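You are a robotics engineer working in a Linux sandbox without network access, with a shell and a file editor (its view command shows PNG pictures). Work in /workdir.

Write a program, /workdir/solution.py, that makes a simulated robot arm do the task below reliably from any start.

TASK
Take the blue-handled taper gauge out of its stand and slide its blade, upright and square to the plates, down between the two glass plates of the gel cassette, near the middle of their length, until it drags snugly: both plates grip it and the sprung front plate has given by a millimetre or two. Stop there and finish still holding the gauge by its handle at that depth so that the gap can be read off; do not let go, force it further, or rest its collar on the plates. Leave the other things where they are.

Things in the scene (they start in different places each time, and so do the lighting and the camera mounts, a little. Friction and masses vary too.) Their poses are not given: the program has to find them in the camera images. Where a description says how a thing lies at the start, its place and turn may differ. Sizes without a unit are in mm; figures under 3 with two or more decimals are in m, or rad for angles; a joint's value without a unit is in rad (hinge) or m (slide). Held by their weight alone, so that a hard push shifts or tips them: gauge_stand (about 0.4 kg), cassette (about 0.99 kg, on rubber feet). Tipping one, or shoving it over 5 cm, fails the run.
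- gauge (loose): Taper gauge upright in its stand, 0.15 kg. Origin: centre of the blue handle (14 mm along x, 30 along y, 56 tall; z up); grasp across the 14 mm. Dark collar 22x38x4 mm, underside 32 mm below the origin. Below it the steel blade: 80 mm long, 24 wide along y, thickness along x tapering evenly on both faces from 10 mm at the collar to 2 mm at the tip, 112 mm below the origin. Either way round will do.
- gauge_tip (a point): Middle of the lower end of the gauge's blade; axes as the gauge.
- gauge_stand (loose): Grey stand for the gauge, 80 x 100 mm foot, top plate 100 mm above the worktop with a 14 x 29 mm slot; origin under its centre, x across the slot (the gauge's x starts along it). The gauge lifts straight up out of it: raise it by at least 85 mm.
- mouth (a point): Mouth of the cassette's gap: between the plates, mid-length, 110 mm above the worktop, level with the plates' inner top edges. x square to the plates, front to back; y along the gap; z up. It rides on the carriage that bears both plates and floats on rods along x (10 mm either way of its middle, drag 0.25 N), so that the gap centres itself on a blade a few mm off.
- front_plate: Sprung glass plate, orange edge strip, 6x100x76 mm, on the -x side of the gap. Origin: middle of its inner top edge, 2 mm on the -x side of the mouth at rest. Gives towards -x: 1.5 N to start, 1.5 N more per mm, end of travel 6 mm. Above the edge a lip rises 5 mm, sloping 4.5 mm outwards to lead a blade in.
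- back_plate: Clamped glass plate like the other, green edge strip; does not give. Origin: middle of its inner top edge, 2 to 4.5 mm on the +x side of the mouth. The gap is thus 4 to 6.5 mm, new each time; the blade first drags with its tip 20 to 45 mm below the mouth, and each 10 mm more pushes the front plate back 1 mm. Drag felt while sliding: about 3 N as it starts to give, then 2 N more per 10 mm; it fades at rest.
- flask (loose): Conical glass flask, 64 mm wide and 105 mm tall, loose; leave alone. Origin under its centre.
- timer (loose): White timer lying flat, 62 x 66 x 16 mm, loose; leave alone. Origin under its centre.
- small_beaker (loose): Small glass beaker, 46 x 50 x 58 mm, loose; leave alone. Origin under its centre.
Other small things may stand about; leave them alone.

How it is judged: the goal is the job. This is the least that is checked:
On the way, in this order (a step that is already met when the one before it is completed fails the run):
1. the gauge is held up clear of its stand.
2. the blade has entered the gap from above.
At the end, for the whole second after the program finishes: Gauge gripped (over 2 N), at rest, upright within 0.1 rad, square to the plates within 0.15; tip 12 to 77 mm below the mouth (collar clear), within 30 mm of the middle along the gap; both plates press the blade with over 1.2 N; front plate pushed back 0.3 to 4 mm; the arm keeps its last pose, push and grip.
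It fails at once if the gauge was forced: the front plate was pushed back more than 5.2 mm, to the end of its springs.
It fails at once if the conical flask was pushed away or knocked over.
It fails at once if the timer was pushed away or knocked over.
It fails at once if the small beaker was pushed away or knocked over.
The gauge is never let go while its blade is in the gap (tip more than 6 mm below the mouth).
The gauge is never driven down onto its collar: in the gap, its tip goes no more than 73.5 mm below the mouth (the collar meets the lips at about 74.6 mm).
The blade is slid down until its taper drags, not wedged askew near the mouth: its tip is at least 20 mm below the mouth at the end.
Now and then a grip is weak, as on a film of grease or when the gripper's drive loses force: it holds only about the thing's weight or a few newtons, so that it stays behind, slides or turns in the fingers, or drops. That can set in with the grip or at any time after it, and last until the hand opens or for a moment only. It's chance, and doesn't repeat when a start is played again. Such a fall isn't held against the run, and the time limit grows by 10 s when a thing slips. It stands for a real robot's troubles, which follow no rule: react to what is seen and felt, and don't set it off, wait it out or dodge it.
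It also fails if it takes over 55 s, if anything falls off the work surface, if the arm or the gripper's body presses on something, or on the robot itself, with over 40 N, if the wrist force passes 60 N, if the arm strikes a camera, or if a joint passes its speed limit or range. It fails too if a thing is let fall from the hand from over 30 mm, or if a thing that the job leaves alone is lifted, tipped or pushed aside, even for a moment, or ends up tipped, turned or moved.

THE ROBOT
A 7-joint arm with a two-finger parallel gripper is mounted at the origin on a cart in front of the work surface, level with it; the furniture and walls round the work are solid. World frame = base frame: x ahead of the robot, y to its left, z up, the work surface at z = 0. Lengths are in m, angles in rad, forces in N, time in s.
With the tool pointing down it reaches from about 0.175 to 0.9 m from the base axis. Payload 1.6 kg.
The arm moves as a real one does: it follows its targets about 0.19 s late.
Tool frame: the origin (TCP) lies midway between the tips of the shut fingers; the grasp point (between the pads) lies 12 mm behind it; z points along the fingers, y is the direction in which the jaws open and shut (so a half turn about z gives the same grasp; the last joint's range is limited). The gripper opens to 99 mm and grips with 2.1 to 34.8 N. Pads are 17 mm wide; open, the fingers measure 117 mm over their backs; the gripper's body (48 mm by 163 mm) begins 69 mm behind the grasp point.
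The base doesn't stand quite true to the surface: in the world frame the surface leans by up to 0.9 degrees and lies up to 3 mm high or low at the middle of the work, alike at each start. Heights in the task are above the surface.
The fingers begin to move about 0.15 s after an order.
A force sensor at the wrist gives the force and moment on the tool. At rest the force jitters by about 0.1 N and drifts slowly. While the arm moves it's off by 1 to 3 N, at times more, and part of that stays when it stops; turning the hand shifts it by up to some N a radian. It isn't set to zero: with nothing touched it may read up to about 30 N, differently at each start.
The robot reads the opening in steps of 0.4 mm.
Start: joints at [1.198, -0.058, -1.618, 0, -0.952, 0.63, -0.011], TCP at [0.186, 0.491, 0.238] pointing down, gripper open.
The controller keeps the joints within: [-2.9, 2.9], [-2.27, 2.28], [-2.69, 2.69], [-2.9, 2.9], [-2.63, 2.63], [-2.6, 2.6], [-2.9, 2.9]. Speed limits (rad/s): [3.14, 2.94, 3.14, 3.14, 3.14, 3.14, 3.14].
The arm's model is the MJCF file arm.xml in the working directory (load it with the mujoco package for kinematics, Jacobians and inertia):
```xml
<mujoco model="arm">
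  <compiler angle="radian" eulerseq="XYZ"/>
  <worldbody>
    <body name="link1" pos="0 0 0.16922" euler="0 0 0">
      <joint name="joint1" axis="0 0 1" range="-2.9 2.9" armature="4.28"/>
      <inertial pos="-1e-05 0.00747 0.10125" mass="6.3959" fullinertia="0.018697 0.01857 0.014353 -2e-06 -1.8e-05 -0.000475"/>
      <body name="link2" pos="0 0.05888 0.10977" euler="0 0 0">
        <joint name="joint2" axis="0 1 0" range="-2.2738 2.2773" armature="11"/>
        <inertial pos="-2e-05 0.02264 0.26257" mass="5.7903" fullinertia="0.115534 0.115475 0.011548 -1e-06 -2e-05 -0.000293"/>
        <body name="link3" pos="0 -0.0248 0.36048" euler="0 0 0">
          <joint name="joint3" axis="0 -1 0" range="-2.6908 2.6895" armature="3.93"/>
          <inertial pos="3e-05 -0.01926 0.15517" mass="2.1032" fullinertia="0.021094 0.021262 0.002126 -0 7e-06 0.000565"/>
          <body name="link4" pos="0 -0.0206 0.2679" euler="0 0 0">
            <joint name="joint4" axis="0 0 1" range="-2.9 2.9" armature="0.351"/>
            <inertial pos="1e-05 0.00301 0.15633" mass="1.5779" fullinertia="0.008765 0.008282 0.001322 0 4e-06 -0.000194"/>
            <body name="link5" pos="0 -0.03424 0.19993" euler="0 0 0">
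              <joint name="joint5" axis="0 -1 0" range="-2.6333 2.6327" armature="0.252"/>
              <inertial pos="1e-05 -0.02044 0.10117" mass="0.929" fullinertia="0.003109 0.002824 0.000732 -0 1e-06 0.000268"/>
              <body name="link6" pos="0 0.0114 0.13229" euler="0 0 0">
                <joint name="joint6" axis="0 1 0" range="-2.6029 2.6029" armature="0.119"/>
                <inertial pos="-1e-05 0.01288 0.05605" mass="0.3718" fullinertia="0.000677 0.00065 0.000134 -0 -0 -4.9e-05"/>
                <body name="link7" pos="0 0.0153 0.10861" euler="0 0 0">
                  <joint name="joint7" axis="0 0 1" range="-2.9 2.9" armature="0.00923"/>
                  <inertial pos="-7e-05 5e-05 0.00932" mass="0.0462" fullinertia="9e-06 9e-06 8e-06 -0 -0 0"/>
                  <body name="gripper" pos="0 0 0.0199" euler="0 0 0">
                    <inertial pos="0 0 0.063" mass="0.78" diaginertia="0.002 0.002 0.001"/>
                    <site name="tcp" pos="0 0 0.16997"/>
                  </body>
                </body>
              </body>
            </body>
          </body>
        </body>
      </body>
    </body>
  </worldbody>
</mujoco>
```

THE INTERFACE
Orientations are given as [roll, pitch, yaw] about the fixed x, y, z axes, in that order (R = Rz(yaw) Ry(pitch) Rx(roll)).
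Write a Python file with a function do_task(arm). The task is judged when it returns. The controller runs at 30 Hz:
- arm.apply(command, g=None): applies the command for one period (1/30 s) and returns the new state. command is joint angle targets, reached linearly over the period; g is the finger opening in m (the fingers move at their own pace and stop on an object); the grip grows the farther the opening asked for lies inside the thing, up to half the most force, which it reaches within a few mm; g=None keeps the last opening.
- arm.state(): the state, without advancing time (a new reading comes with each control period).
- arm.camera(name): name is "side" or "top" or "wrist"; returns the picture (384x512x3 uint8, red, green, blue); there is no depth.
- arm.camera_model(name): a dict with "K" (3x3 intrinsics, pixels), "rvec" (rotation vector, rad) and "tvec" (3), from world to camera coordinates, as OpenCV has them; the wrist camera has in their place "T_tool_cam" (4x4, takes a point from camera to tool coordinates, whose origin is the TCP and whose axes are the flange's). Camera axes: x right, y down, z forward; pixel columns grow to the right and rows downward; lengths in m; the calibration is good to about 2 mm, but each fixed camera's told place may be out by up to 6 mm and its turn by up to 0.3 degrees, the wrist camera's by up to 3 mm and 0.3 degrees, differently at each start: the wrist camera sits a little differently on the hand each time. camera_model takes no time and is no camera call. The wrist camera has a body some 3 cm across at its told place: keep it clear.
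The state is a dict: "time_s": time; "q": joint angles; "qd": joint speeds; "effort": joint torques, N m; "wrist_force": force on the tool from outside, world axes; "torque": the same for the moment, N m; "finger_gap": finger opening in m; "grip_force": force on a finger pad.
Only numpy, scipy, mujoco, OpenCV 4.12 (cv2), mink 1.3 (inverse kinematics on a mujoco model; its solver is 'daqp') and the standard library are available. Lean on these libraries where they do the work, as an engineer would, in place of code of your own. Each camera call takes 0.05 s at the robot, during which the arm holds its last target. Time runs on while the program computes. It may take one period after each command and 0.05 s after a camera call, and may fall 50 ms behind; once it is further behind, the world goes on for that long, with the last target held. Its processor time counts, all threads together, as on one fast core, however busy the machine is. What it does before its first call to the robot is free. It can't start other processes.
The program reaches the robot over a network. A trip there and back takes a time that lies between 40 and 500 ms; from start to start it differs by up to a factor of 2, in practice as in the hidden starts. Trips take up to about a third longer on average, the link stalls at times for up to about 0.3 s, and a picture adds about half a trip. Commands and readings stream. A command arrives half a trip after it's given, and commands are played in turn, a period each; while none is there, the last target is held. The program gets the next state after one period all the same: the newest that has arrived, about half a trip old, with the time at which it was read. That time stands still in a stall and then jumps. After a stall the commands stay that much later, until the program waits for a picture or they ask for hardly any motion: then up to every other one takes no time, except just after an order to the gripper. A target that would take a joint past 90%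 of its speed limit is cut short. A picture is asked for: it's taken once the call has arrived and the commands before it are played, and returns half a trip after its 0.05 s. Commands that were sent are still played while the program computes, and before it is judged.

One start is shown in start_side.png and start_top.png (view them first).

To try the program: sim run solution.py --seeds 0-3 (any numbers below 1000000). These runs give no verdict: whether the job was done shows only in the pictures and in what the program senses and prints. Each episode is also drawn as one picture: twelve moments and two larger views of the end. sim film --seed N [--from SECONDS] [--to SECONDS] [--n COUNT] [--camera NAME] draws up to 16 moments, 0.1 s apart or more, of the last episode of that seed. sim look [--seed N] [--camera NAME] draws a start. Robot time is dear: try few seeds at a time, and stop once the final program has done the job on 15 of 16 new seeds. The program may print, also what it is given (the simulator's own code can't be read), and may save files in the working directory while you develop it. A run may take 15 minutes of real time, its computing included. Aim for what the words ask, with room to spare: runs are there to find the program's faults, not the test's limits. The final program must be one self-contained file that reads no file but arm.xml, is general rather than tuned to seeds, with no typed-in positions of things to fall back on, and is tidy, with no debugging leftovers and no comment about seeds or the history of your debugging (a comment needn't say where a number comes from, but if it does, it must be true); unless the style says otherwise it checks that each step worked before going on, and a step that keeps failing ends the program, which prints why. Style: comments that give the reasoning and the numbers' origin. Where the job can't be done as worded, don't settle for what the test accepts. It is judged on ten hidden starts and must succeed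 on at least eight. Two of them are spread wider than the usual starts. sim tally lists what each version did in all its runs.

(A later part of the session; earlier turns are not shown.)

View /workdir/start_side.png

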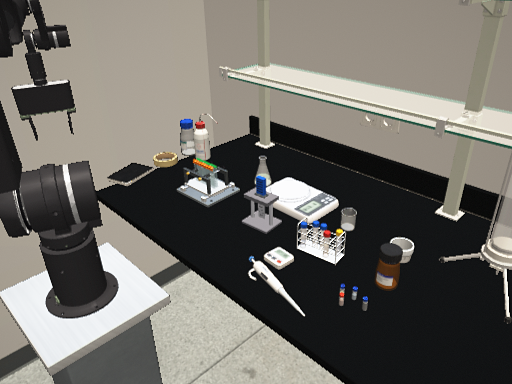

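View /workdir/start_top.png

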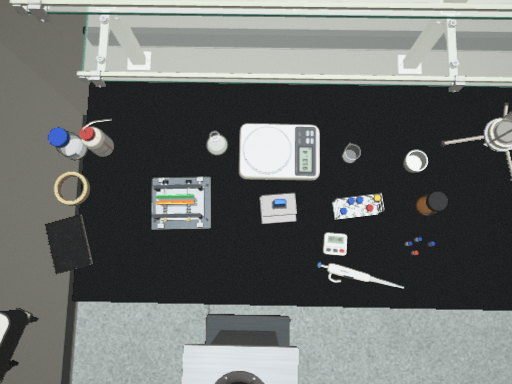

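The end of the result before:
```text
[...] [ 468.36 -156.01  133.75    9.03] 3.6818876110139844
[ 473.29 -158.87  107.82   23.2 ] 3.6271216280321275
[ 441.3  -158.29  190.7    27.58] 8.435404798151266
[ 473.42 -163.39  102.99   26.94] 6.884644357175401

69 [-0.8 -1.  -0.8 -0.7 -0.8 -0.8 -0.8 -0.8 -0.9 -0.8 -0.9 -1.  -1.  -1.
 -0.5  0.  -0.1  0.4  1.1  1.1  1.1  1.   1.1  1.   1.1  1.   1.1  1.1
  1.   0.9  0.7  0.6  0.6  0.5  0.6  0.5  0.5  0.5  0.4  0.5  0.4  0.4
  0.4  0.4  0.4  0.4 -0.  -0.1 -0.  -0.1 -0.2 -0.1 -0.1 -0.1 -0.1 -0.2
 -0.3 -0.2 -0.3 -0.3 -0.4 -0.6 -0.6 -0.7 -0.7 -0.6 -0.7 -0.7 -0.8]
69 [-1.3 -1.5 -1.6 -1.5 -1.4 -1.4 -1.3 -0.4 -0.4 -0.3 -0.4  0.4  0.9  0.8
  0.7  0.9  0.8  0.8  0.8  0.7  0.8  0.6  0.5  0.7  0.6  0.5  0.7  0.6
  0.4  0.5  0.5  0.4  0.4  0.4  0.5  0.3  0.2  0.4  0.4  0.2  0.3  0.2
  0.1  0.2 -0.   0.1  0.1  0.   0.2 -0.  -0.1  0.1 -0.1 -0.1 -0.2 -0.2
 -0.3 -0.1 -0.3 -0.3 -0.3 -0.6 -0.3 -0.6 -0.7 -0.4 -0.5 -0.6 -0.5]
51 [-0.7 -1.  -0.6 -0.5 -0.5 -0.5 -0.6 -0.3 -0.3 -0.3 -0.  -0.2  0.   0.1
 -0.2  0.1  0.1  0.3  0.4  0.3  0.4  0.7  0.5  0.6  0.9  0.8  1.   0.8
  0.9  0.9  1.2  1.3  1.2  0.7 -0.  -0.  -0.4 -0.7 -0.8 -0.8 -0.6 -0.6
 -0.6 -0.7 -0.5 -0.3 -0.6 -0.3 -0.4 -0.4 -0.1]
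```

```bash
cd /workdir; cat > core.py <<'E'
import cv2
import mink
import mujoco
import numpy as np
from scipy.ndimage import map_coordinates
from scipy.optimize import least_squares
from scipy.spatial.transform import Rotation

cv2.setNumThreads(1)
MM = 1e-3
DT = 1 / 30

MOUTH_HEIGHT = 110 * MM
STOWED_HEIGHT = 132 * MM
TIP = np.array([0, 0, -112 * MM])

def frame(position=(0, 0, 0), angles=(0, 0, 0)):
    T = np.eye(4)
    T[:3, :3] = Rotation.from_euler("xyz", angles).as_matrix()
    T[:3, 3] = position
    return T

def upright(position, yaw):
    return frame(position, (0, 0, yaw))

def transform(T, points):
    return points @ T[:3, :3].T + T[:3, 3]

def heading(T):
    return np.arctan2(T[1, 0], T[0, 0])

def wrap(angle):
    return (angle + np.pi) % (2 * np.pi) - np.pi

inv = np.linalg.inv
HAND_DOWN = frame(angles=(np.pi, 0, -np.pi / 2))

def rounded_box(half, r):
    cuts = np.array([(0, 1, 1), (1, 0, 1), (1, 1, 0), (.3, .3, 1), (.3, 1, .3), (1, .3, .3)])
    signs = np.array([(a, b, c) for a in (-1, 1) for b in (-1, 1) for c in (-1, 1)])
    return (signs[:, None] * (np.array(half) - r * cuts)).reshape(-1, 3)

HANDLE = rounded_box((7, 15, 28), 1.5) * MM
LIP_SECTION = [(0, 0), (4.5, 5), (6, 4), (9.2, 1), (9.2, -2)]
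def lip(side, gap):
    return np.array([(side * (gap / 2 + x * MM), y * MM, z * MM) for x, z in LIP_SECTION for y in (-50, 50)])

COLOURS = {"orange": ((5, 110, 90), (22, 255, 255), (1, 0, -1)),
           "green": ((50, 80, 50), (85, 255, 255), (-.5, 1, -.5)),
           "blue": ((98, 105, 40), (125, 255, 255), (-1, 0, 1))}
LINEAR = ((np.arange(256) / 255) ** 2.2).astype(np.float32)

class View:
    def __init__(self, image, model, hand):
        self.image, self.K = image, np.array(model["K"])
        self.hsv = cv2.cvtColor(cv2.GaussianBlur(image, (3, 3), 0.6), cv2.COLOR_RGB2HSV)
        self.hand = hand
        if "T_tool_cam" in model:
            self.pose = hand @ model["T_tool_cam"]
        else:
            T = frame(np.ravel(model["tvec"]))
            T[:3, :3] = Rotation.from_rotvec(np.ravel(model["rvec"])).as_matrix()
            self.pose = inv(T)

    def project(self, points, shift=np.zeros(3)):
        p = (points - self.pose[:3, 3] - self.hand[:3, :3] @ shift) @ self.pose[:3, :3] @ self.K.T
        return p[:, :2] / np.maximum(p[:, 2:], 1e-3)

    def at_height(self, pixels, z):
        rays = np.c_[pixels, np.ones(len(pixels))] @ inv(self.K).T @ self.pose[:3, :3].T
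        return self.pose[:3, 3] + rays * ((z - self.pose[2, 3]) / rays[:, 2:])

    def mask(self, colour):
        return cv2.inRange(self.hsv, *COLOURS[colour][:2])

    def blobs(self, colour, least):
        n, labels, stats, _ = cv2.connectedComponentsWithStats(self.mask(colour))
        return [cv2.findNonZero((labels == i).astype(np.uint8))[:, 0] for i in range(1, n) if stats[i, 4] >= least]

    def outline(self, colour, points, shift=np.zeros(3), reach=12):
        expected = self.project(points, shift)
        found, _ = cv2.findContours(self.mask(colour), cv2.RETR_EXTERNAL, cv2.CHAIN_APPROX_NONE)
        found = [c[:, 0].astype(float) for c in found if len(c) > 24]
        near = [(outside(expected, c) < reach).sum() for c in found]
        if not found or max(near) < 24:
            return np.zeros((0, 2))
        c = found[np.argmax(near)]
        along = np.roll(c, -2, 0) - np.roll(c, 2, 0)
        normal = np.c_[-along[:, 1], along[:, 0]] / np.maximum(np.linalg.norm(along, axis=1), 1e-9)[:, None]
        steps = np.linspace(-2.5, 3, 12)
        samples = c[:, None] + steps[:, None] * normal[:, None]
        chroma = LINEAR[self.image] @ np.float32(COLOURS[colour][2])
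        profile = map_coordinates(chroma, [samples[..., 1], samples[..., 0]], order=1, cval=np.nan)
        inner, outer = profile[:, :2].mean(1), profile[:, -2:].mean(1)
        good = (inner - outer > 0.015) & np.isfinite(profile).all(1)
        share = np.clip((profile[good] - outer[good, None]) / (inner - outer)[good, None], 0, 1)
        edge = steps[0] + np.trapezoid(share, steps, axis=1)
        return c[good] + edge[:, None] * normal[good]

def outside(corners, pixels):
    hull = corners[cv2.convexHull(corners.astype(np.float32), returnPoints=False)[:, 0]]
    edges = np.roll(hull, -1, 0) - hull
    normals = np.c_[edges[:, 1], -edges[:, 0]] / np.maximum(np.linalg.norm(edges, axis=1), 1e-9)[:, None]
    return (pixels @ normals.T - (normals * hull).sum(1)).max(1)

class Robot:
    def __init__(self, arm):
        self.arm = arm
        model = mujoco.MjModel.from_xml_path("arm.xml")
        self.kinematics = mink.Configuration(model)
        self.reach = mink.FrameTask("tcp", "site", position_cost=1.0, orientation_cost=0.5)
        self.posture = mink.PostureTask(model, cost=1e-3)
        self.limits = [mink.ConfigurationLimit(model)]
        self.state = arm.state()
        self.q = np.array(self.state["q"])
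        self.target = self.pose(self.q)

    def pose(self, q=None):
        self.kinematics.update(self.state["q"] if q is None else q)
        return self.kinematics.get_transform_frame_to_world("tcp", "site").as_matrix()

    def step(self, target=None, opening=None):
        if target is not None:
            self.kinematics.update(self.q)
            self.reach.set_target(mink.SE3.from_matrix(target))
            self.posture.set_target(self.q)
            for _ in range(2):
                dq = mink.solve_ik(self.kinematics, [self.reach, self.posture], 1.0, "daqp", 1e-8, limits=self.limits)
                self.kinematics.integrate_inplace(dq, 1.0)
            self.q, self.target = self.kinematics.q, target
        self.state = self.arm.apply(self.q, opening)

    def move(self, goal, speed=0.4, opening=None):
        start = self.target
        turn = Rotation.from_matrix(goal[:3, :3] @ start[:3, :3].T).as_rotvec()
        shift = goal[:3, 3] - start[:3, 3]
        length = np.linalg.norm(shift)
        duration = max(1.875 * length / speed, 1.875 * np.linalg.norm(turn) / 1.8, np.sqrt(5.8 * length / 1.0), 0.2)
        for u in np.linspace(0, 1, int(duration / DT) + 2)[1:]:
            s = u ** 3 * (10 - 15 * u + 6 * u * u)
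            T = frame(start[:3, 3] + s * shift)
            T[:3, :3] = Rotation.from_rotvec(s * turn).as_matrix() @ start[:3, :3]
            self.step(T, opening)

    def wait(self, seconds, opening=None):
        for _ in range(round(seconds / DT)):
            self.step(opening=opening)

    def look(self, camera="wrist"):
        image = self.arm.camera(camera)
        self.state = self.arm.state()
        return View(image, self.arm.camera_model(camera), self.pose())

def spread(points):
    variances, axes = np.linalg.eigh(np.cov(points[:, :2].T))
    return points.mean(0), np.sqrt(12 * np.abs(variances[::-1])), np.array([axes[1, 1], -axes[0, 1]])

def spot_cassette(top):
    strips = [[spread(top.at_height(b, MOUTH_HEIGHT)) for b in top.blobs(c, 25)] for c in ("orange", "green")]
    def misfit(pair):
        return np.linalg.norm(pair[0][0] - pair[1][0]) + sum(abs(s[1][0] - 0.1) for s in pair)
    front, back = min(((a, b) for a in strips[0] for b in strips[1]), key=misfit)
    across = back[2] * np.sign(back[2] @ (back[0] - front[0])[:2])
    return upright((front[0] + back[0]) / 2, np.arctan2(across[1], across[0]))

def spot_gauge(top):
    B = [spread(top.at_height(b, .155)) for b in top.blobs("blue", 30)]
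    b = min(B, key=lambda b: np.abs(b[1] - [.033, .015]).sum())
    m = b[2] * np.sign(b[2][0])
    return upright([*b[0][:2], STOWED_HEIGHT], np.arctan2(m[1], m[0]))

def fit(residual, sigma):
    sigma = np.array(sigma)
    o = least_squares(lambda u: np.r_[residual(u * sigma), u], np.zeros(len(sigma)), loss="soft_l1", f_scale=0.4, ftol=1e-4, max_nfev=25)
    return o.x * sigma, np.median(np.abs(o.fun[:-len(sigma)]))

def fit_cassette(views, guess):
    seen = [(v, s, v.outline(c, transform(guess, lip(s, 5 * MM)))) for v in views for s, c in ((-1, "orange"), (1, "green"))]
    def residual(x):
        T = guess @ frame(x[:3], x[3:6])
        return np.concatenate([outside(v.project(transform(T, lip(s, 5.25 * MM + x[6])), np.r_[x[7:9], 0]), p) for v, s, p in seen])
    x, err = fit(residual, [.01, .01, .005, .01, .01, .1, .002, .003, .003])
    return guess @ frame(x[:3], x[3:6]), 5.25 * MM + x[6], np.r_[x[7:9], 0], err

def fit_handle(views, guess, shift, sigma):
    seen = [(v, v.outline("blue", transform(guess, HANDLE), shift)) for v in views]
    def residual(x):
        P = transform(guess @ frame(x[:3], x[3:]), HANDLE)
        return np.concatenate([outside(v.project(P, shift), p) for v, p in seen])
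    x, err = fit(residual, sigma)
    return guess @ frame(x[:3], x[3:]), err
E
cat > rec.py <<'E'

import pickle as _p, os as _o, traceback as _tb
class _Rec:
    def __init__(s,a): s.a=a;s.log=[];s.pics=[]
    def apply(s,q,g=None):
        st=s.a.apply(q,g);s.log.append((np.array(q),g,st));return st
    def state(s): return s.a.state()
    def camera_model(s,n): return s.a.camera_model(n)
    def camera(s,n):
        im=s.a.camera(n);s.pics.append((n,im,s.a.camera_model(n),s.a.state()));return im
_do=do_task
def do_task(arm):
    np.set_printoptions(precision=2,suppress=True,linewidth=160)
    r=_Rec(arm)
    try:_do(r)
    except Exception: print(_tb.format_exc())
    k=len([f for f in _o.listdir('d') if f.startswith('r_')])
    import time;n='d/r_%03d_%d.pkl'%(k,time.time_ns()%1000);_p.dump((r.log,r.pics),open(n,'wb'));print(n)
E
cat core.py > p2.py; cat >> p2.py <<'E'
def show(T): return T[:3,3]*1e3,Rotation.from_matrix(T[:3,:3]).as_euler('xyz',degrees=True)
def do_task(arm):
    r=Robot(arm);top=r.look('top');r.look('side')
    M=spot_cassette(top);G=spot_gauge(top);print(show(M),show(G))
    def at(T,x,y,z,turn=0): return upright(T[:3,3],heading(T)+turn)@frame((x,y,z))@HAND_DOWN
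    def view(T,**k): r.move(T,**k);r.wait(.3);return r.look()
    V=[view(at(M,.012,-.045,.07,-np.pi/2)),view(at(M,.012,-.03,.07))]
    M,gap,shift,err=fit_cassette(V,M);print(show(M),gap*1e3,shift*1e3,err)
    r.move(at(M,0,-.03,.11))
    V=[view(at(G,-.03,-.04,.075),opening=.05),view(at(G,0,0,.055))]
    G,err=fit_handle(V,G,shift,[.01,.01,.005,.005,.005,.2]);print(show(G),err)
    view(at(G,0,0,-.023),speed=.15)
    r.wait(.8,0.);v=r.look();print(r.state)
    H=inv(r.pose())@G
    def inhand(v):
        g,err=fit_handle([v],v.hand@H,shift,[.002,.01,.01,.1,1e-3,1e-3]);print('hand',show(inv(v.hand@H)@g),err)
    inhand(v)
    inhand(view(at(G,0,0,-.023+.11),speed=.2))
    r.move(at(M,0,0,.089+.03))
    inhand(view(at(M,0,0,.089+.012)))
    d0=10*(gap-.002);print('d0',d0)
    d=-.012
    for goal in (.012,d0+.005,d0+.015):
        for x in np.arange(d,goal,.012*DT): r.step(at(M,0,0,.089-x))
        d=goal;r.wait(.4);inhand(r.look())
    r.wait(1);r.look('side')
E
cat rec.py >> p2.py
python - <<'E'
from core import *
import pickle,glob
np.set_printoptions(precision=2,suppress=True,linewidth=160)
def show(T): return T[:3,3]*1e3,Rotation.from_matrix(T[:3,:3]).as_euler('xyz',degrees=True)
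V,L=pickle.load(open(glob.glob('d/p1_*')[0],'rb'))
V=[View(v['im'],v['m'],v['T']) for v in V]
M=spot_cassette(V[0]);G=spot_gauge(V[0]);print(show(M),show(G),HAND_DOWN)
import time
for I in([2],[3],[4],[5],[2,3,4,5]):
    t=time.time();m,gap,sh,err=fit_cassette([V[i] for i in I],M);print(show(m),gap*1e3,sh*1e3,err,time.time()-t)
for I in([8],[9],[10],[11],[10,11],[8,9,10,11]):
    g,err=fit_handle([V[i] for i in I],G,np.zeros(3),[.01,.01,.005,.005,.005,.2]);print(show(g),err)
E
```

```text
(array([540.47, 121.56, 110.  ]), array([  0.  ,   0.  , -22.34])) (array([ 468.63, -159.01,  132.  ]), array([ 0.  ,  0.  , 26.03])) [[ 0. -1. -0.  0.]
 [-1. -0. -0.  0.]
 [ 0.  0. -1.  0.]
 [ 0.  0.  0.  1.]]
(array([535.55, 118.45, 113.6 ]), array([ -0.11,   0.03, -22.18])) 6.966663642002596 [-0.28 -0.24  0.  ] 0.1102175686781095 0.1791517734527588
(array([535.77, 118.79, 114.4 ]), array([ -0.15,   0.04, -22.27])) 6.7652167758726005 [-0.27 -0.23  0.  ] 0.10592020238686928 0.060511112213134766
(array([535.6 , 119.16, 115.97]), array([  0.74,  -0.25, -22.11])) 6.738860640618305 [-0.26 -0.25  0.  ] 0.13406085483365615 0.062120676040649414
(array([535.84, 118.69, 114.51]), array([  0.18,   2.68, -22.15])) 6.580578186565898 [-0.27 -0.23  0.  ] 0.12028396100421901 0.07669258117675781
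(array([535.9 , 118.73, 114.61]), array([  0.29,  -0.7 , -22.22])) 6.772540243993958 [-0.28 -0.35  0.  ] 0.15040535687947454 0.19435763359069824
(array([ 470.25, -164.04,  124.12]), array([ 0.1 , -1.04, 25.74])) 0.2604162017249223
(array([ 470.11, -162.88,  122.54]), array([ 1.31, -1.28, 24.94])) 0.23602593728685406
(array([ 471.38, -161.93,  124.84]), array([ 1.13,  1.37, 23.77])) 0.20837612026147667
(array([ 470.18, -163.19,  127.65]), array([ 0.18, -1.18, 26.47])) 0.3496438885734392
(array([ 469.24, -161.87,  131.3 ]), array([-0.04, -0.78, 26.35])) 0.5420690924322003
(array([ 469.06, -161.81,  131.39]), array([-0.17, -1.14, 26.34])) 0.47827304537359794
```

```bash
cd /workdir; cat > t.py <<'E'
from core import *
import pickle,glob
np.set_printoptions(precision=2,suppress=True,linewidth=160)
def show(T): return T[:3,3]*1e3,Rotation.from_matrix(T[:3,:3]).as_euler('xyz',degrees=True)
def overlay(v,P,pts,shift=np.zeros(3),f=8,w=60,h=90):
    uv=v.project(P,shift);c=(uv.mean(0)-[w/2,h/2]).astype(int);c=np.clip(c,0,[512-w,384-h])
    im=cv2.resize(v.image[c[1]:c[1]+h,c[0]:c[0]+w,::-1],None,fx=f,fy=f,interpolation=cv2.INTER_CUBIC)
    m=lambda p:np.round((p-c+.5)*f-.5).astype(np.int32)
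    cv2.polylines(im,[cv2.convexHull(m(uv))],True,(0,255,255),1)
    for p in m(pts): cv2.circle(im,tuple(map(int,p)),1,(0,0,255),-1)
    return im
if __name__=='__main__':
    V,L=pickle.load(open(glob.glob('d/p1_*')[0],'rb'))
    V=[View(v['im'],v['m'],v['T']) for v in V]
    G=spot_gauge(V[0]);W=V[8:12]
    pts=[v.outline('blue',transform(G,HANDLE)) for v in W]
    P=lambda x:transform(G@frame(x[:3]*MM,x[3:6]*.01),rounded_box(np.array([7,15,28])+x[6:9],1.5+x[9])*MM)
    o=least_squares(lambda x:np.concatenate([outside(v.project(P(x)),p) for v,p in zip(W,pts)]),np.zeros(10),loss='soft_l1',f_scale=.3);print(o.x,np.median(abs(o.fun)))
    cv2.imwrite('m.png',np.hstack([overlay(v,P(o.x),p,f=7) for v,p in zip(W,pts)]))
E
python t.py; sim run p2.py --seeds 1
```

View /workdir/m.png

```text
[-1.   -2.32 -0.66  1.31 -1.22 -2.89 -0.93 -1.52  2.01 -1.68] 0.2836676836011236
seed 1: ran (28.27 s, 0.11 s of it while the program computed)
  peaks (forces smoothed over 0.04 s; joint_speed as a share of its limit): {'wrist_N': 4.5, 'joint_speed': 0.55}
  printed:
    (array([513.51, 253.83, 110.  ]), array([ 0. ,  0. , 20.5])) (array([ 525.12, -148.57,  132.  ]), array([  0.  ,   0.  , -24.25]))
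    (array([517.31, 245.15, 113.71]), array([-1.09,  4.51, 20.63])) 5.86791623884193 [-1.96 -1.84  0.  ] 0.23909390388715224
    (array([ 532.76, -157.89,  129.83]), array([ -0.08,  -3.26, -22.34])) 0.6973586538430254
    {'time_s': 12.9333, 'q': array([-0.3 ,  0.11, -1.71, -0.  , -0.83,  0.5 , -1.48]), 'qd': array([ 0., -0., -0.,  0.,  0., -0.,  0.]), 'effort': array([ -2.05, -22.09,  19.48,  -0.98,   1.94,  -0.68,  -0.03]), 'wrist_force': array([-1.07, -4.34, -0.5 ]), 'torque': array([0.5 , 0.39, 0.06]), 'grip_force': 17.31898695230484, 'finger_gap': 0.014097}
    hand (array([-0.02,  2.42, -1.5 ]), array([-9.11,  2.57,  1.31])) 0.6886184491745269
    hand (array([-0.09,  3.73,  0.59]), array([-10.24,   2.43,   1.76])) 0.5274427536490407
    hand (array([-0.01,  3.35,  0.32]), array([-10.46,   2.44,   1.74])) 0.4790315010859558
    d0 0.03867916238841931
    hand (array([ 0.18,  0.15, -4.73]), array([-7.94,  3.01,  0.06])) 0.8857604563049222
    hand (array([0.25, 4.09, 1.78]), array([-11.79,   1.6 ,   0.82])) 0.5622678736474427
    hand (array([0.85, 1.56, 2.44]), array([-19.09,   0.34,   0.19])) 0.5661340804872452
    d/r_000_166.pkl
seed 1 drawn, picture: /workdir/pics/film_3_1.png
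1 run
```

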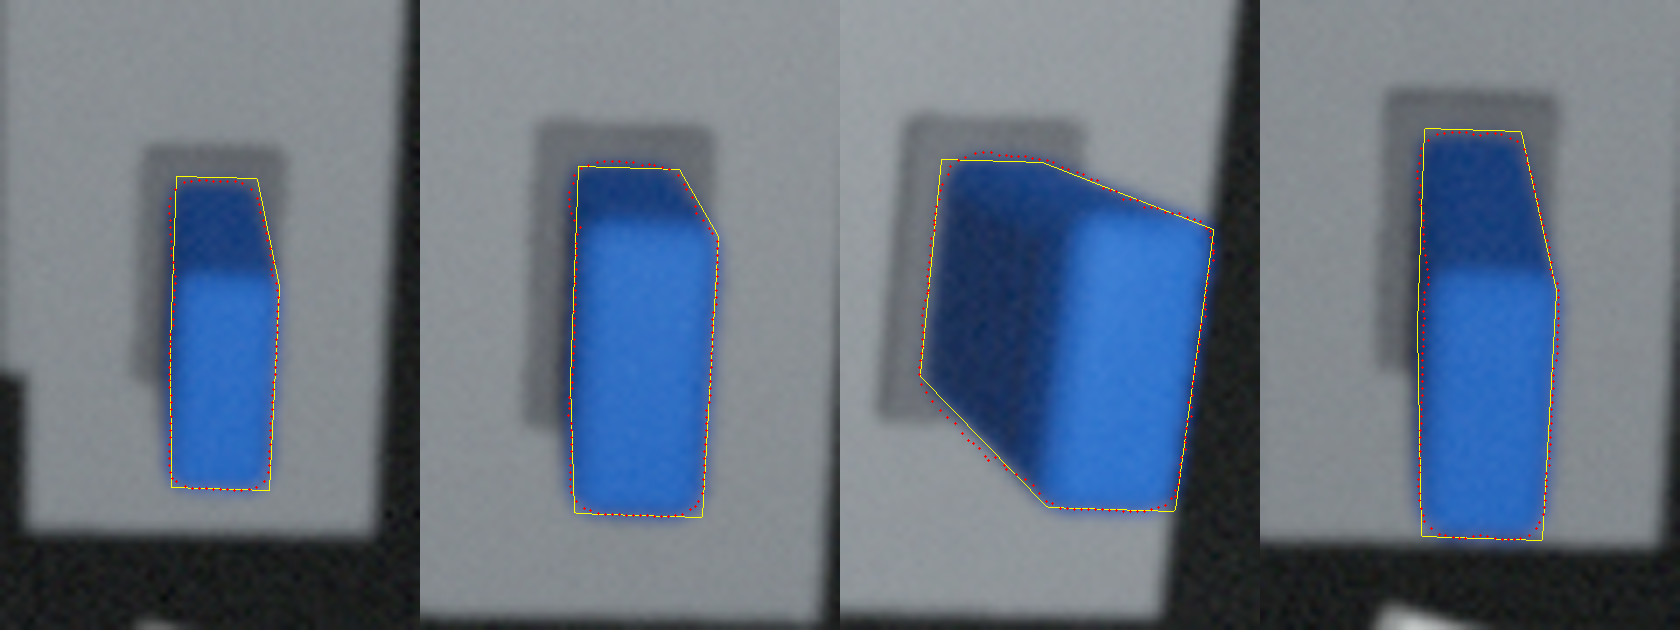

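```bash
cd /workdir; cat > v.py <<'E'
import sys,pickle,cv2,numpy as np
L,P=pickle.load(open(sys.argv[1],'rb'))
im=[cv2.putText(p[1][:,:,::-1].copy(),'%d %.1f'%(i,p[3]['time_s']),(5,370),0,.7,(0,255,255),2) for i,p in enumerate(P)][int(sys.argv[2]):][:12]
while len(im)%3: im.append(im[0]*0)
cv2.imwrite('m.png',np.vstack([np.hstack(im[i:i+3]) for i in range(0,len(im),3)]))
E
cat > f.py <<'E'
from core import *
import sys,pickle
np.set_printoptions(precision=2,suppress=True,linewidth=160)
L,P=pickle.load(open(sys.argv[1],'rb'))
class A:
    def state(s): return L[0][2]
r=Robot(A())
for q,g,s in L[::int(sys.argv[4])]:
    if float(sys.argv[2])<s['time_s']<float(sys.argv[3]): print('%.2f cmd %.1f z %.1f'%(s['time_s'],r.pose(q)[2,3]*1e3,r.pose(s['q'])[2,3]*1e3),s['wrist_force'],'%.1f %.1f'%(s['grip_force'],s['finger_gap']*1e3))
E
python v.py d/r_000* 2; python f.py d/r_000* 11.5 15 3;python f.py d/r_000* 18 30 3
```

View /workdir/m.png

```text
11.78 cmd 106.8 z 107.2 [ 1.18 -7.21 -3.34] 0.0 49.9
11.92 cmd 106.8 z 107.0 [ 0.8  -7.01 -3.17] 0.0 49.9
12.01 cmd 106.8 z 106.9 [ 1.17 -7.34 -3.02] 0.0 49.9
12.12 cmd 106.8 z 106.9 [ 1.11 -7.18 -3.06] 0.0 49.5
12.20 cmd 106.8 z 106.9 [ 1.17 -6.98 -3.46] 0.0 35.4
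12.32 cmd 106.8 z 106.7 [-2.05 -5.05 -1.13] 17.3 14.1
12.42 cmd 106.8 z 106.6 [-0.91 -4.72 -0.36] 17.3 14.1
12.53 cmd 106.8 z 106.6 [-0.9  -4.62 -0.47] 17.3 14.1
13.03 cmd 107.7 z 106.6 [-1.09 -4.32 -0.33] 17.3 14.1
13.13 cmd 112.7 z 106.6 [-1.   -4.71 -0.12] 17.3 14.1
13.22 cmd 123.4 z 106.6 [-1.01 -4.5  -0.62] 17.3 14.1
13.33 cmd 139.3 z 106.6 [-0.78 -4.41 -0.63] 17.3 14.1
13.41 cmd 158.5 z 106.7 [ 0.13 -6.35 -5.62] 17.3 14.1
13.52 cmd 178.2 z 110.2 [ 0.66 -6.67 -5.58] 17.3 14.1
13.63 cmd 195.5 z 121.9 [ 0.91 -7.3  -5.73] 17.3 14.1
13.72 cmd 208.1 z 135.9 [ 1.04 -7.14 -5.64] 17.3 14.1
13.82 cmd 214.9 z 152.5 [ 1.69 -7.7  -5.6 ] 17.3 14.1
13.93 cmd 216.8 z 173.0 [ 1.07 -6.8  -4.66] 17.3 14.1
14.02 cmd 216.8 z 188.6 [ 1.19 -7.5  -4.98] 17.3 14.1
14.13 cmd 216.8 z 203.7 [ 1.02 -7.   -4.41] 17.3 14.1
14.20 cmd 216.8 z 209.2 [ 1.41 -6.98 -3.96] 17.3 14.1
14.70 cmd 216.8 z 216.3 [ 1.44 -6.94 -4.87] 17.3 14.1
14.82 cmd 216.9 z 216.6 [ 1.01 -7.27 -4.98] 17.3 14.1
14.88 cmd 217.2 z 216.7 [ 1.2  -6.94 -4.9 ] 17.3 14.1
18.08 cmd 208.7 z 213.8 [ 3.06 -4.53 -4.69] 17.3 14.1
18.19 cmd 207.5 z 212.5 [ 2.94 -4.58 -4.4 ] 17.3 14.1
18.29 cmd 206.3 z 211.2 [ 2.89 -4.59 -4.79] 17.3 14.1
18.38 cmd 205.1 z 210.3 [ 2.92 -4.62 -4.35] 17.3 14.1
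18.50 cmd 203.9 z 208.9 [ 2.59 -4.48 -4.43] 17.3 14.1
18.59 cmd 202.7 z 207.8 [ 2.71 -4.27 -4.76] 17.3 14.1
18.69 cmd 201.5 z 206.6 [ 3.2  -4.56 -4.77] 17.3 14.1
18.79 cmd 200.3 z 205.4 [ 2.7  -4.49 -4.72] 17.3 14.1
18.89 cmd 199.1 z 204.2 [ 2.78 -4.58 -4.62] 17.3 14.1
18.98 cmd 197.9 z 203.1 [ 2.72 -4.5  -4.81] 17.3 14.1
19.09 cmd 196.7 z 201.8 [ 2.83 -4.66 -4.7 ] 17.3 14.1
19.18 cmd 195.5 z 200.8 [ 2.65 -4.59 -4.52] 17.3 14.1
19.28 cmd 194.3 z 199.5 [ 2.84 -4.39 -4.85] 17.3 14.1
19.38 cmd 193.1 z 198.3 [ 2.94 -4.51 -4.67] 17.3 14.1
19.49 cmd 191.9 z 197.1 [ 3.05 -4.53 -4.57] 17.3 14.1
19.58 cmd 191.1 z 196.1 [ 2.88 -4.57 -4.65] 17.3 14.1
19.68 cmd 191.1 z 194.9 [ 2.37 -4.59 -4.82] 17.3 14.1
19.77 cmd 191.1 z 193.8 [ 2.93 -4.73 -4.99] 17.3 14.1
19.90 cmd 191.1 z 192.3 [ 2.68 -4.39 -5.02] 17.3 14.1
20.38 cmd 190.7 z 191.2 [ 2.66 -4.76 -4.57] 17.3 14.1
20.47 cmd 189.5 z 191.2 [ 2.68 -4.55 -4.68] 17.3 14.1
20.58 cmd 188.3 z 191.2 [ 2.48 -4.48 -4.69] 17.3 14.1
20.68 cmd 187.1 z 191.1 [ 2.82 -4.5  -4.6 ] 17.3 14.1
20.78 cmd 185.9 z 190.4 [ 2.78 -4.79 -4.59] 17.3 14.1
20.88 cmd 184.7 z 189.4 [ 2.55 -4.76 -4.95] 17.3 14.1
20.97 cmd 183.5 z 188.3 [ 2.99 -4.37 -4.71] 17.3 14.1
21.07 cmd 182.3 z 187.3 [ 2.62 -4.56 -4.6 ] 17.3 14.1
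21.16 cmd 181.1 z 186.5 [ 2.9  -4.52 -4.75] 17.3 14.1
21.26 cmd 179.9 z 185.4 [ 2.89 -4.34 -4.79] 17.3 14.1
21.38 cmd 178.7 z 184.0 [ 2.67 -4.69 -4.72] 17.3 14.1
21.48 cmd 177.5 z 182.8 [ 2.89 -4.15 -4.5 ] 17.3 14.1
21.56 cmd 176.3 z 181.8 [ 2.82 -4.45 -4.53] 17.3 14.1
21.68 cmd 175.1 z 180.4 [ 2.76 -4.38 -4.64] 17.3 14.1
21.75 cmd 173.9 z 179.5 [ 2.85 -4.42 -4.5 ] 17.3 14.1
21.87 cmd 172.7 z 178.1 [ 2.62 -4.72 -4.32] 17.3 14.1
21.98 cmd 171.5 z 176.7 [ 2.63 -4.35 -4.67] 17.3 14.1
22.07 cmd 170.3 z 175.6 [ 2.95 -4.41 -4.55] 17.3 14.1
22.17 cmd 169.1 z 174.5 [ 3.02 -4.32 -4.56] 17.3 14.1
22.27 cmd 167.9 z 173.3 [ 3.21 -4.52 -4.67] 17.3 14.1
22.38 cmd 166.7 z 171.9 [ 2.64 -4.8  -4.47] 17.3 14.1
22.48 cmd 165.5 z 170.7 [ 2.92 -4.49 -4.16] 17.3 14.1
22.57 cmd 164.3 z 169.9 [ 2.48 -4.41 -2.75] 17.3 14.1
22.68 cmd 163.1 z 168.9 [ 2.79 -4.49 -2.1 ] 17.3 14.1
22.77 cmd 161.9 z 167.6 [ 3.   -4.34 -2.17] 17.3 14.1
22.88 cmd 160.7 z 166.2 [ 2.72 -4.19 -1.94] 17.3 14.1
22.98 cmd 159.5 z 165.0 [ 2.75 -4.52 -1.89] 17.3 14.1
23.08 cmd 159.1 z 163.7 [ 2.71 -4.14 -1.6 ] 17.3 14.1
23.18 cmd 159.1 z 162.6 [ 2.71 -4.45 -1.33] 17.3 14.1
23.27 cmd 159.1 z 161.4 [ 2.44 -4.53 -1.02] 17.3 14.1
23.38 cmd 159.1 z 160.2 [ 2.53 -4.71 -0.77] 17.3 14.1
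23.88 cmd 158.6 z 159.2 [ 2.84 -4.24 -0.59] 17.3 14.1
23.99 cmd 157.4 z 159.2 [ 2.74 -4.31 -0.91] 17.3 14.1
24.08 cmd 156.2 z 159.2 [ 2.96 -4.3  -0.61] 17.3 14.1
24.18 cmd 155.0 z 159.1 [ 2.71 -4.38 -0.67] 17.3 14.1
24.27 cmd 153.8 z 158.6 [ 2.78 -4.49 -0.26] 17.3 14.1
24.38 cmd 152.6 z 157.5 [ 2.62 -4.36 -0.73] 17.3 14.1
24.48 cmd 151.4 z 156.4 [ 2.85 -4.37 -0.28] 17.3 14.1
24.58 cmd 150.2 z 155.2 [ 2.8  -4.39 -0.16] 17.3 14.1
24.68 cmd 149.0 z 154.1 [ 2.72 -4.42  0.38] 17.3 14.1
24.78 cmd 149.0 z 152.9 [ 2.68 -4.11  0.18] 17.3 14.1
24.85 cmd 149.0 z 152.1 [ 2.98 -4.75  0.78] 17.3 14.1
24.98 cmd 149.0 z 150.7 [ 2.64 -4.59  0.43] 17.3 14.1
25.08 cmd 149.0 z 149.7 [ 3.11 -4.25  1.09] 17.3 14.1
25.58 cmd 149.0 z 149.1 [ 2.77 -4.2   1.16] 17.3 14.1
25.68 cmd 149.0 z 149.1 [ 2.85 -4.41  1.2 ] 17.3 14.1
25.78 cmd 149.0 z 149.1 [ 2.86 -4.35  1.66] 17.3 14.1
25.88 cmd 149.0 z 149.1 [ 2.91 -4.49  1.31] 17.3 14.1
25.98 cmd 149.0 z 149.1 [ 2.84 -4.31  1.31] 17.3 14.1
26.08 cmd 149.0 z 149.1 [ 2.8  -4.44  1.51] 17.3 14.1
26.18 cmd 149.0 z 149.0 [ 3.04 -4.19  0.89] 17.3 14.1
26.26 cmd 149.0 z 149.0 [ 3.14 -4.1   1.16] 17.3 14.1
26.35 cmd 149.0 z 149.0 [ 3.14 -4.37  1.28] 17.3 14.1
26.48 cmd 149.0 z 149.0 [ 3.22 -4.26  1.4 ] 17.3 14.1
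```

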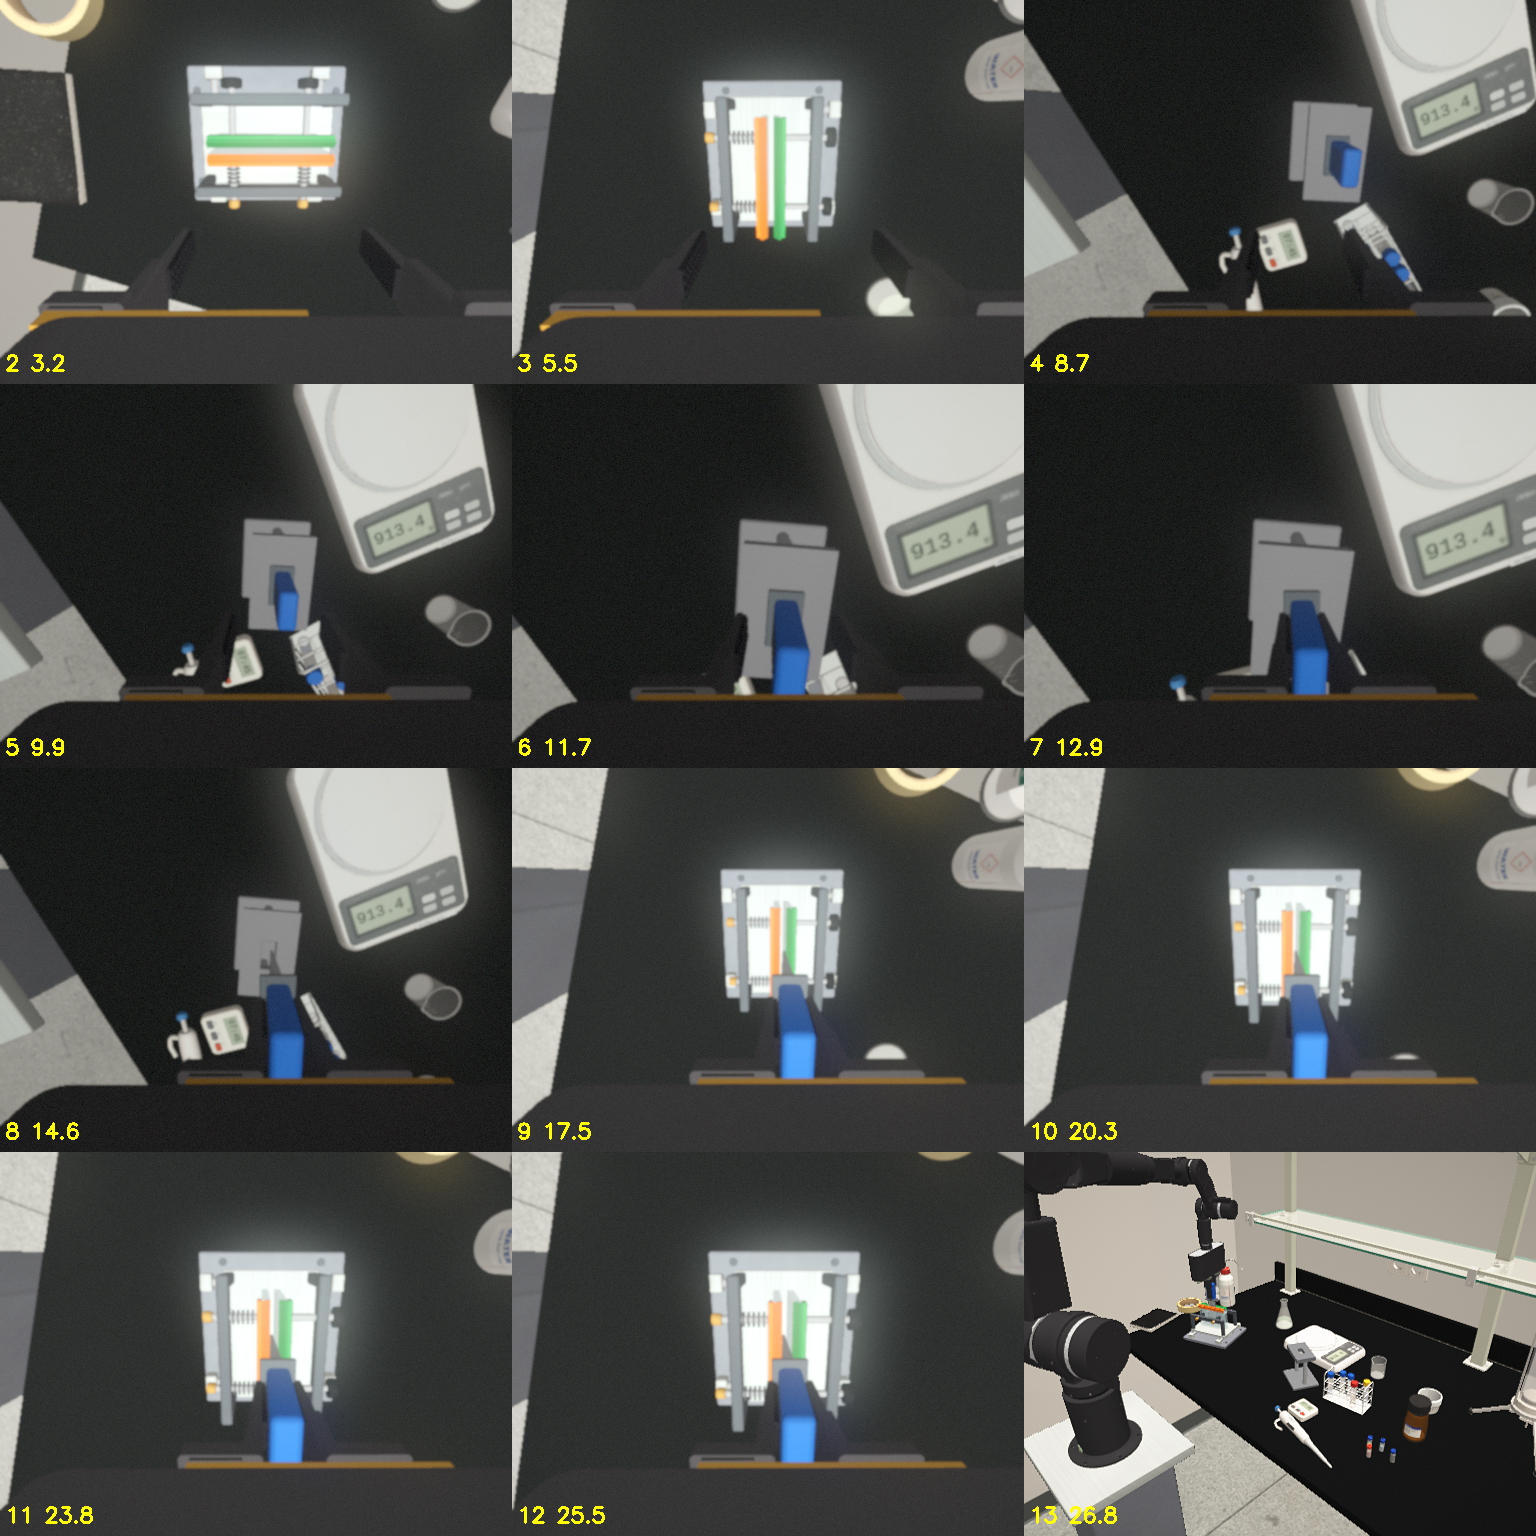

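```bash
cd /workdir; cat > t2.py <<'E'
from core import *
import pickle,glob,time
from scipy.special import ndtr, expit
np.set_printoptions(precision=2,suppress=True,linewidth=160)
def show(T): return T[:3,3]*1e3,Rotation.from_matrix(T[:3,:3]).as_euler('xyz',degrees=True)
def box_faces(half):
    F=[]
    for a in range(3):
        for s in(-1,1):
            f=np.zeros((4,3));f[:,a]=s;f[:,(a+1)%3]=[-1,1,1,-1];f[:,(a+2)%3]=[-1,-1,1,1];F.append(f[::s]*half)
    return np.array(F)
HF=box_faces(np.array([7,15,28])*MM)
def lipf(side,gap,y0=-50):
    S=[(0,0),(4.5,5),(9,1)]
    return np.array([[(side*(gap/2/MM+x),y,z) for (x,z),y in((a,y0),(b,y0),(b,50),(a,50))][::side] for a,b in zip(S,S[1:])])*MM
class Patch:
    def __init__(s,v,colour,faces,shift,margin=5,keep=None):
        s.v=v
        m=np.zeros(v.image.shape[:2],np.uint8)
        cv2.fillConvexPoly(m,cv2.convexHull(np.round(v.project(faces.reshape(-1,3),shift)).astype(np.int32)),1)
        m=cv2.dilate(m,np.ones((2*margin+1,)*2,np.uint8));m[295:]=0
        if keep is not None: m[keep:]=0
        s.px=cv2.findNonZero(m)[:,0];s.c=LINEAR[v.image[s.px[:,1],s.px[:,0]]]@np.float32(COLOURS[colour][2]);s.c/=np.percentile(s.c,95)
        s.h=np.c_[s.px,np.ones(len(s.px))].T
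    def res(s,faces,shift,blur):
        uv=s.v.project(faces.reshape(-1,3),shift).reshape(-1,4,2)
        e=np.roll(uv,-1,1)-uv
        area=(uv[...,0]*e[...,1]-uv[...,1]*e[...,0]).sum(1)
        uv,e=uv[area<0],e[area<0]
        n=np.stack([e[...,1],-e[...,0]],-1)/np.linalg.norm(e,axis=-1,keepdims=True)
        d=np.concatenate([n,-(n*uv).sum(-1,keepdims=True)],-1)@s.h
        p=expit(d*(1.7/blur))
        cov=np.maximum(p[:,0]+p[:,2]-1,0)*np.maximum(p[:,1]+p[:,3]-1,0)
        A=np.vstack([cov,s.h[2]])
        w=np.linalg.solve(A@A.T+np.eye(len(A))*.3,A@s.c)
        s.w=w
        return w@A-s.c
def fit(f,sig):
    sig=np.array(sig);o=least_squares(lambda u:np.r_[f(u*sig)/.5,u],np.zeros(len(sig)),ftol=1e-3,max_nfev=20)
    return o.x*sig,o.fun[:-len(sig)].std()*.5
def fc(V,M):
    for mg in (9,4):
        P=[(s,Patch(v,c,transform(M,lipf(s,.005)),np.zeros(3) if mg==9 else sh,mg)) for v in V for s,c in((-1,'orange'),(1,'green'))]
        x,e=fit(lambda x:np.concatenate([p.res(transform(M@upright(x[:3],x[3]),lipf(s,.005+x[4])),np.r_[x[5:7],0],1.3*np.exp(x[7])) for s,p in P]),[.01,.01,.005,.1,.002,.003,.003,.5])
        M=M@upright(x[:3],x[3]);sh=np.r_[x[5:7],0]
    return M,.005+x[4],sh,1.3*np.exp(x[7]),e
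def fh(V,G,sh,sig,mgs=(12,5)):
    for mg in mgs:
        P=[Patch(v,'blue',transform(G,HF),sh,mg) for v in V]
        x,e=fit(lambda x:np.concatenate([p.res(transform(G@frame(x[:3],x[3:6]),HF),sh,1.3*np.exp(x[6])) for p in P]),sig+[.5])
        G=G@frame(x[:3],x[3:6])
    return G,1.3*np.exp(x[6]),e
def load(f):
    L,P=pickle.load(open(glob.glob(f)[0],'rb'))
    class A:
        def state(s): return L[0][2]
    r=Robot(A());return [View(p[1],p[2],r.pose(p[3]['q'])) for p in P]
if __name__=='__main__':
    V,L=pickle.load(open(glob.glob('d/p1_*')[0],'rb'))
    V=[View(v['im'],v['m'],v['T']) for v in V]
    M=spot_cassette(V[0]);G=spot_gauge(V[0]);M[:3,3]=[.535,.119,.112]
    for I in([2],[3],[4],[5],[2,3,4,5]):
        t=time.time();m,gap,sh,b,err=fc([V[i] for i in I],M);print(show(m),gap*1e3,sh*1e3,b,err,time.time()-t)
    for I in([8],[9],[10],[11],[10,11],[8,9,10,11]):
        t=time.time();g,b,err=fh([V[i] for i in I],G,np.zeros(3),[.01,.01,.005,1e-5,1e-5,.2]);print(show(g),b,err,time.time()-t)
    V=load('d/r_000*');M=upright([.517,.247,.11],.36);G=upright([.531,-.155,.132],-.42)
    M,gap,sh,b,err=fc(V[2:4],M);print(show(M),gap*1e3,sh*1e3,b,err)
    for I in([4],[5],[6],[4,5]):
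        g,b,err=fh([V[i] for i in I],G,sh,[.01,.01,.005,1e-5,1e-5,.2]);print(show(g),b,err)
    H=inv(HAND_DOWN)@frame((0,0,.023))
    for v in V[7:13]:
        t=time.time();g,b,err=fh([v],v.hand@H,sh,[.002,.01,.01,.1,1e-5,1e-5],(12,));print(show(inv(v.hand@H)@g),b,err,time.time()-t)
    for v in V[9:13]:
        keep=int(v.project(transform(M,np.array([[0,.02,0]])),sh)[0,1])
        P=[(s,Patch(v,c,transform(M,lipf(s,.006)),sh,5,keep)) for s,c in((-1,'orange'),(1,'green'))]
        x,e=fit(lambda x:np.concatenate([p.res(transform(M@frame([x[0],x[3],0]),lipf(s,.005+x[1])),sh,1.3*np.exp(x[2])) for s,p in P]),[.005,.005,.5,.005]);print(x*1e3,e,v.hand[2,3])
E
python t2.py
```

```text
(array([535.54, 119.18, 115.4 ]), array([  0.  ,   0.  , -22.19])) 6.907840696890088 [-0.02  0.    0.  ] 1.0212532924101492 0.044597416666923816 0.1628725528717041
(array([535.48, 118.76, 114.74]), array([  0.  ,   0.  , -22.25])) 7.014274407781688 [-0.01  0.01  0.  ] 0.9449826075393477 0.05476776457287457 0.23865795135498047
(array([535.27, 119.22, 115.39]), array([  0.  ,   0.  , -22.31])) 7.389667215411586 [-0.01  0.03  0.  ] 1.1512592098344927 0.08107341420356277 0.2560546398162842
(array([535.79, 118.67, 114.74]), array([  0.  ,   0.  , -22.13])) 7.343036322553198 [-0.01 -0.01  0.  ] 1.0906645096173662 0.07443785695819022 0.1853344440460205
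(array([535.67, 118.8 , 114.07]), array([  0.  ,   0.  , -22.23])) 7.2782469681064255 [-0.07 -0.1   0.  ] 1.0419754617826171 0.07194267757648046 0.9734799861907959
(array([ 470.79, -165.78,  118.7 ]), array([ 0.  ,  0.  , 24.07])) 1.3719015207499716 0.02731972770563938 0.09708690643310547
(array([ 470.17, -163.95,  118.79]), array([ 0.  ,  0.  , 24.01])) 1.6001213718816152 0.03425779337119722 0.07559752464294434
(array([ 473.4 , -162.33,  119.44]), array([ 0.  ,  0.  , 23.89])) 1.4644569557597302 0.049218150248710194 0.09410905838012695
(array([ 471.27, -165.64,  120.51]), array([ 0.  ,  0.  , 24.06])) 1.5219493197223941 0.03349581267391422 0.08160138130187988
(array([ 469.08, -162.11,  129.74]), array([ 0.  ,  0.  , 24.22])) 1.6895536483519908 0.06864196795083519 0.1754610538482666
(array([ 468.62, -162.05,  130.44]), array([ 0.  ,  0.  , 24.24])) 1.7897132056537044 0.06998572672130328 0.2726757526397705
(array([517.04, 245.29, 116.77]), array([ 0.  ,  0.  , 20.62])) 5.798424415525167 [-1.49 -1.73  0.  ] 1.0877823850034976 0.06723673143212348
(array([ 533.73, -162.5 ,  113.46]), array([  0.  ,   0.  , -26.49])) 1.4293963296136274 0.048894376183106575
(array([ 530.38, -163.45,  116.98]), array([  0.  ,   0.  , -26.33])) 1.4558786165193738 0.043463144165621144
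(array([ 528.89, -164.66,  119.55]), array([  0. ,   0. , -25.6])) 2.0577038405212615 0.0393197793297032
(array([ 531.48, -158.8 ,  126.35]), array([  0.  ,   0.  , -26.21])) 1.6100339391226668 0.07535673762215925
(array([ 2.09, -6.12, -9.95]), array([2.6, 0. , 0. ])) 2.137461931782548 0.027477226276556452 0.08094000816345215
(array([ 2.03, -6.04, -9.9 ]), array([2.69, 0.  , 0.  ])) 2.149814995704251 0.028674858162094474 0.0777430534362793
(array([ 1.13, -3.4 , -4.31]), array([1.41, 0.  , 0.  ])) 2.254947304475134 0.09763856555116757 0.06256341934204102
(array([ 0.95, -2.76, -3.16]), array([1.27, 0.  , 0.  ])) 2.3696620028910025 0.1108889493040461 0.05241656303405762
(array([ 0.89, -2.4 , -2.58]), array([1.32, 0.  , 0.  ])) 2.5104944881456204 0.12519139062080697 0.05395054817199707
(array([ 0.86, -2.26, -2.35]), array([1.34, 0.  , 0.  ])) 2.6585555869870725 0.13510060717428057 0.05480313301086426
[   0.21    0.78 -174.66    0.46] 0.03623557627558916 0.2151493182730476
[  -0.07    0.87 -199.27    0.36] 0.03750940325636974 0.19119534930050675
[   0.21    1.81 -169.94    0.28] 0.04810411334363442 0.1592476729573062
[   0.31    2.74 -175.      0.27] 0.05209691257033585 0.14915843002455864
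```

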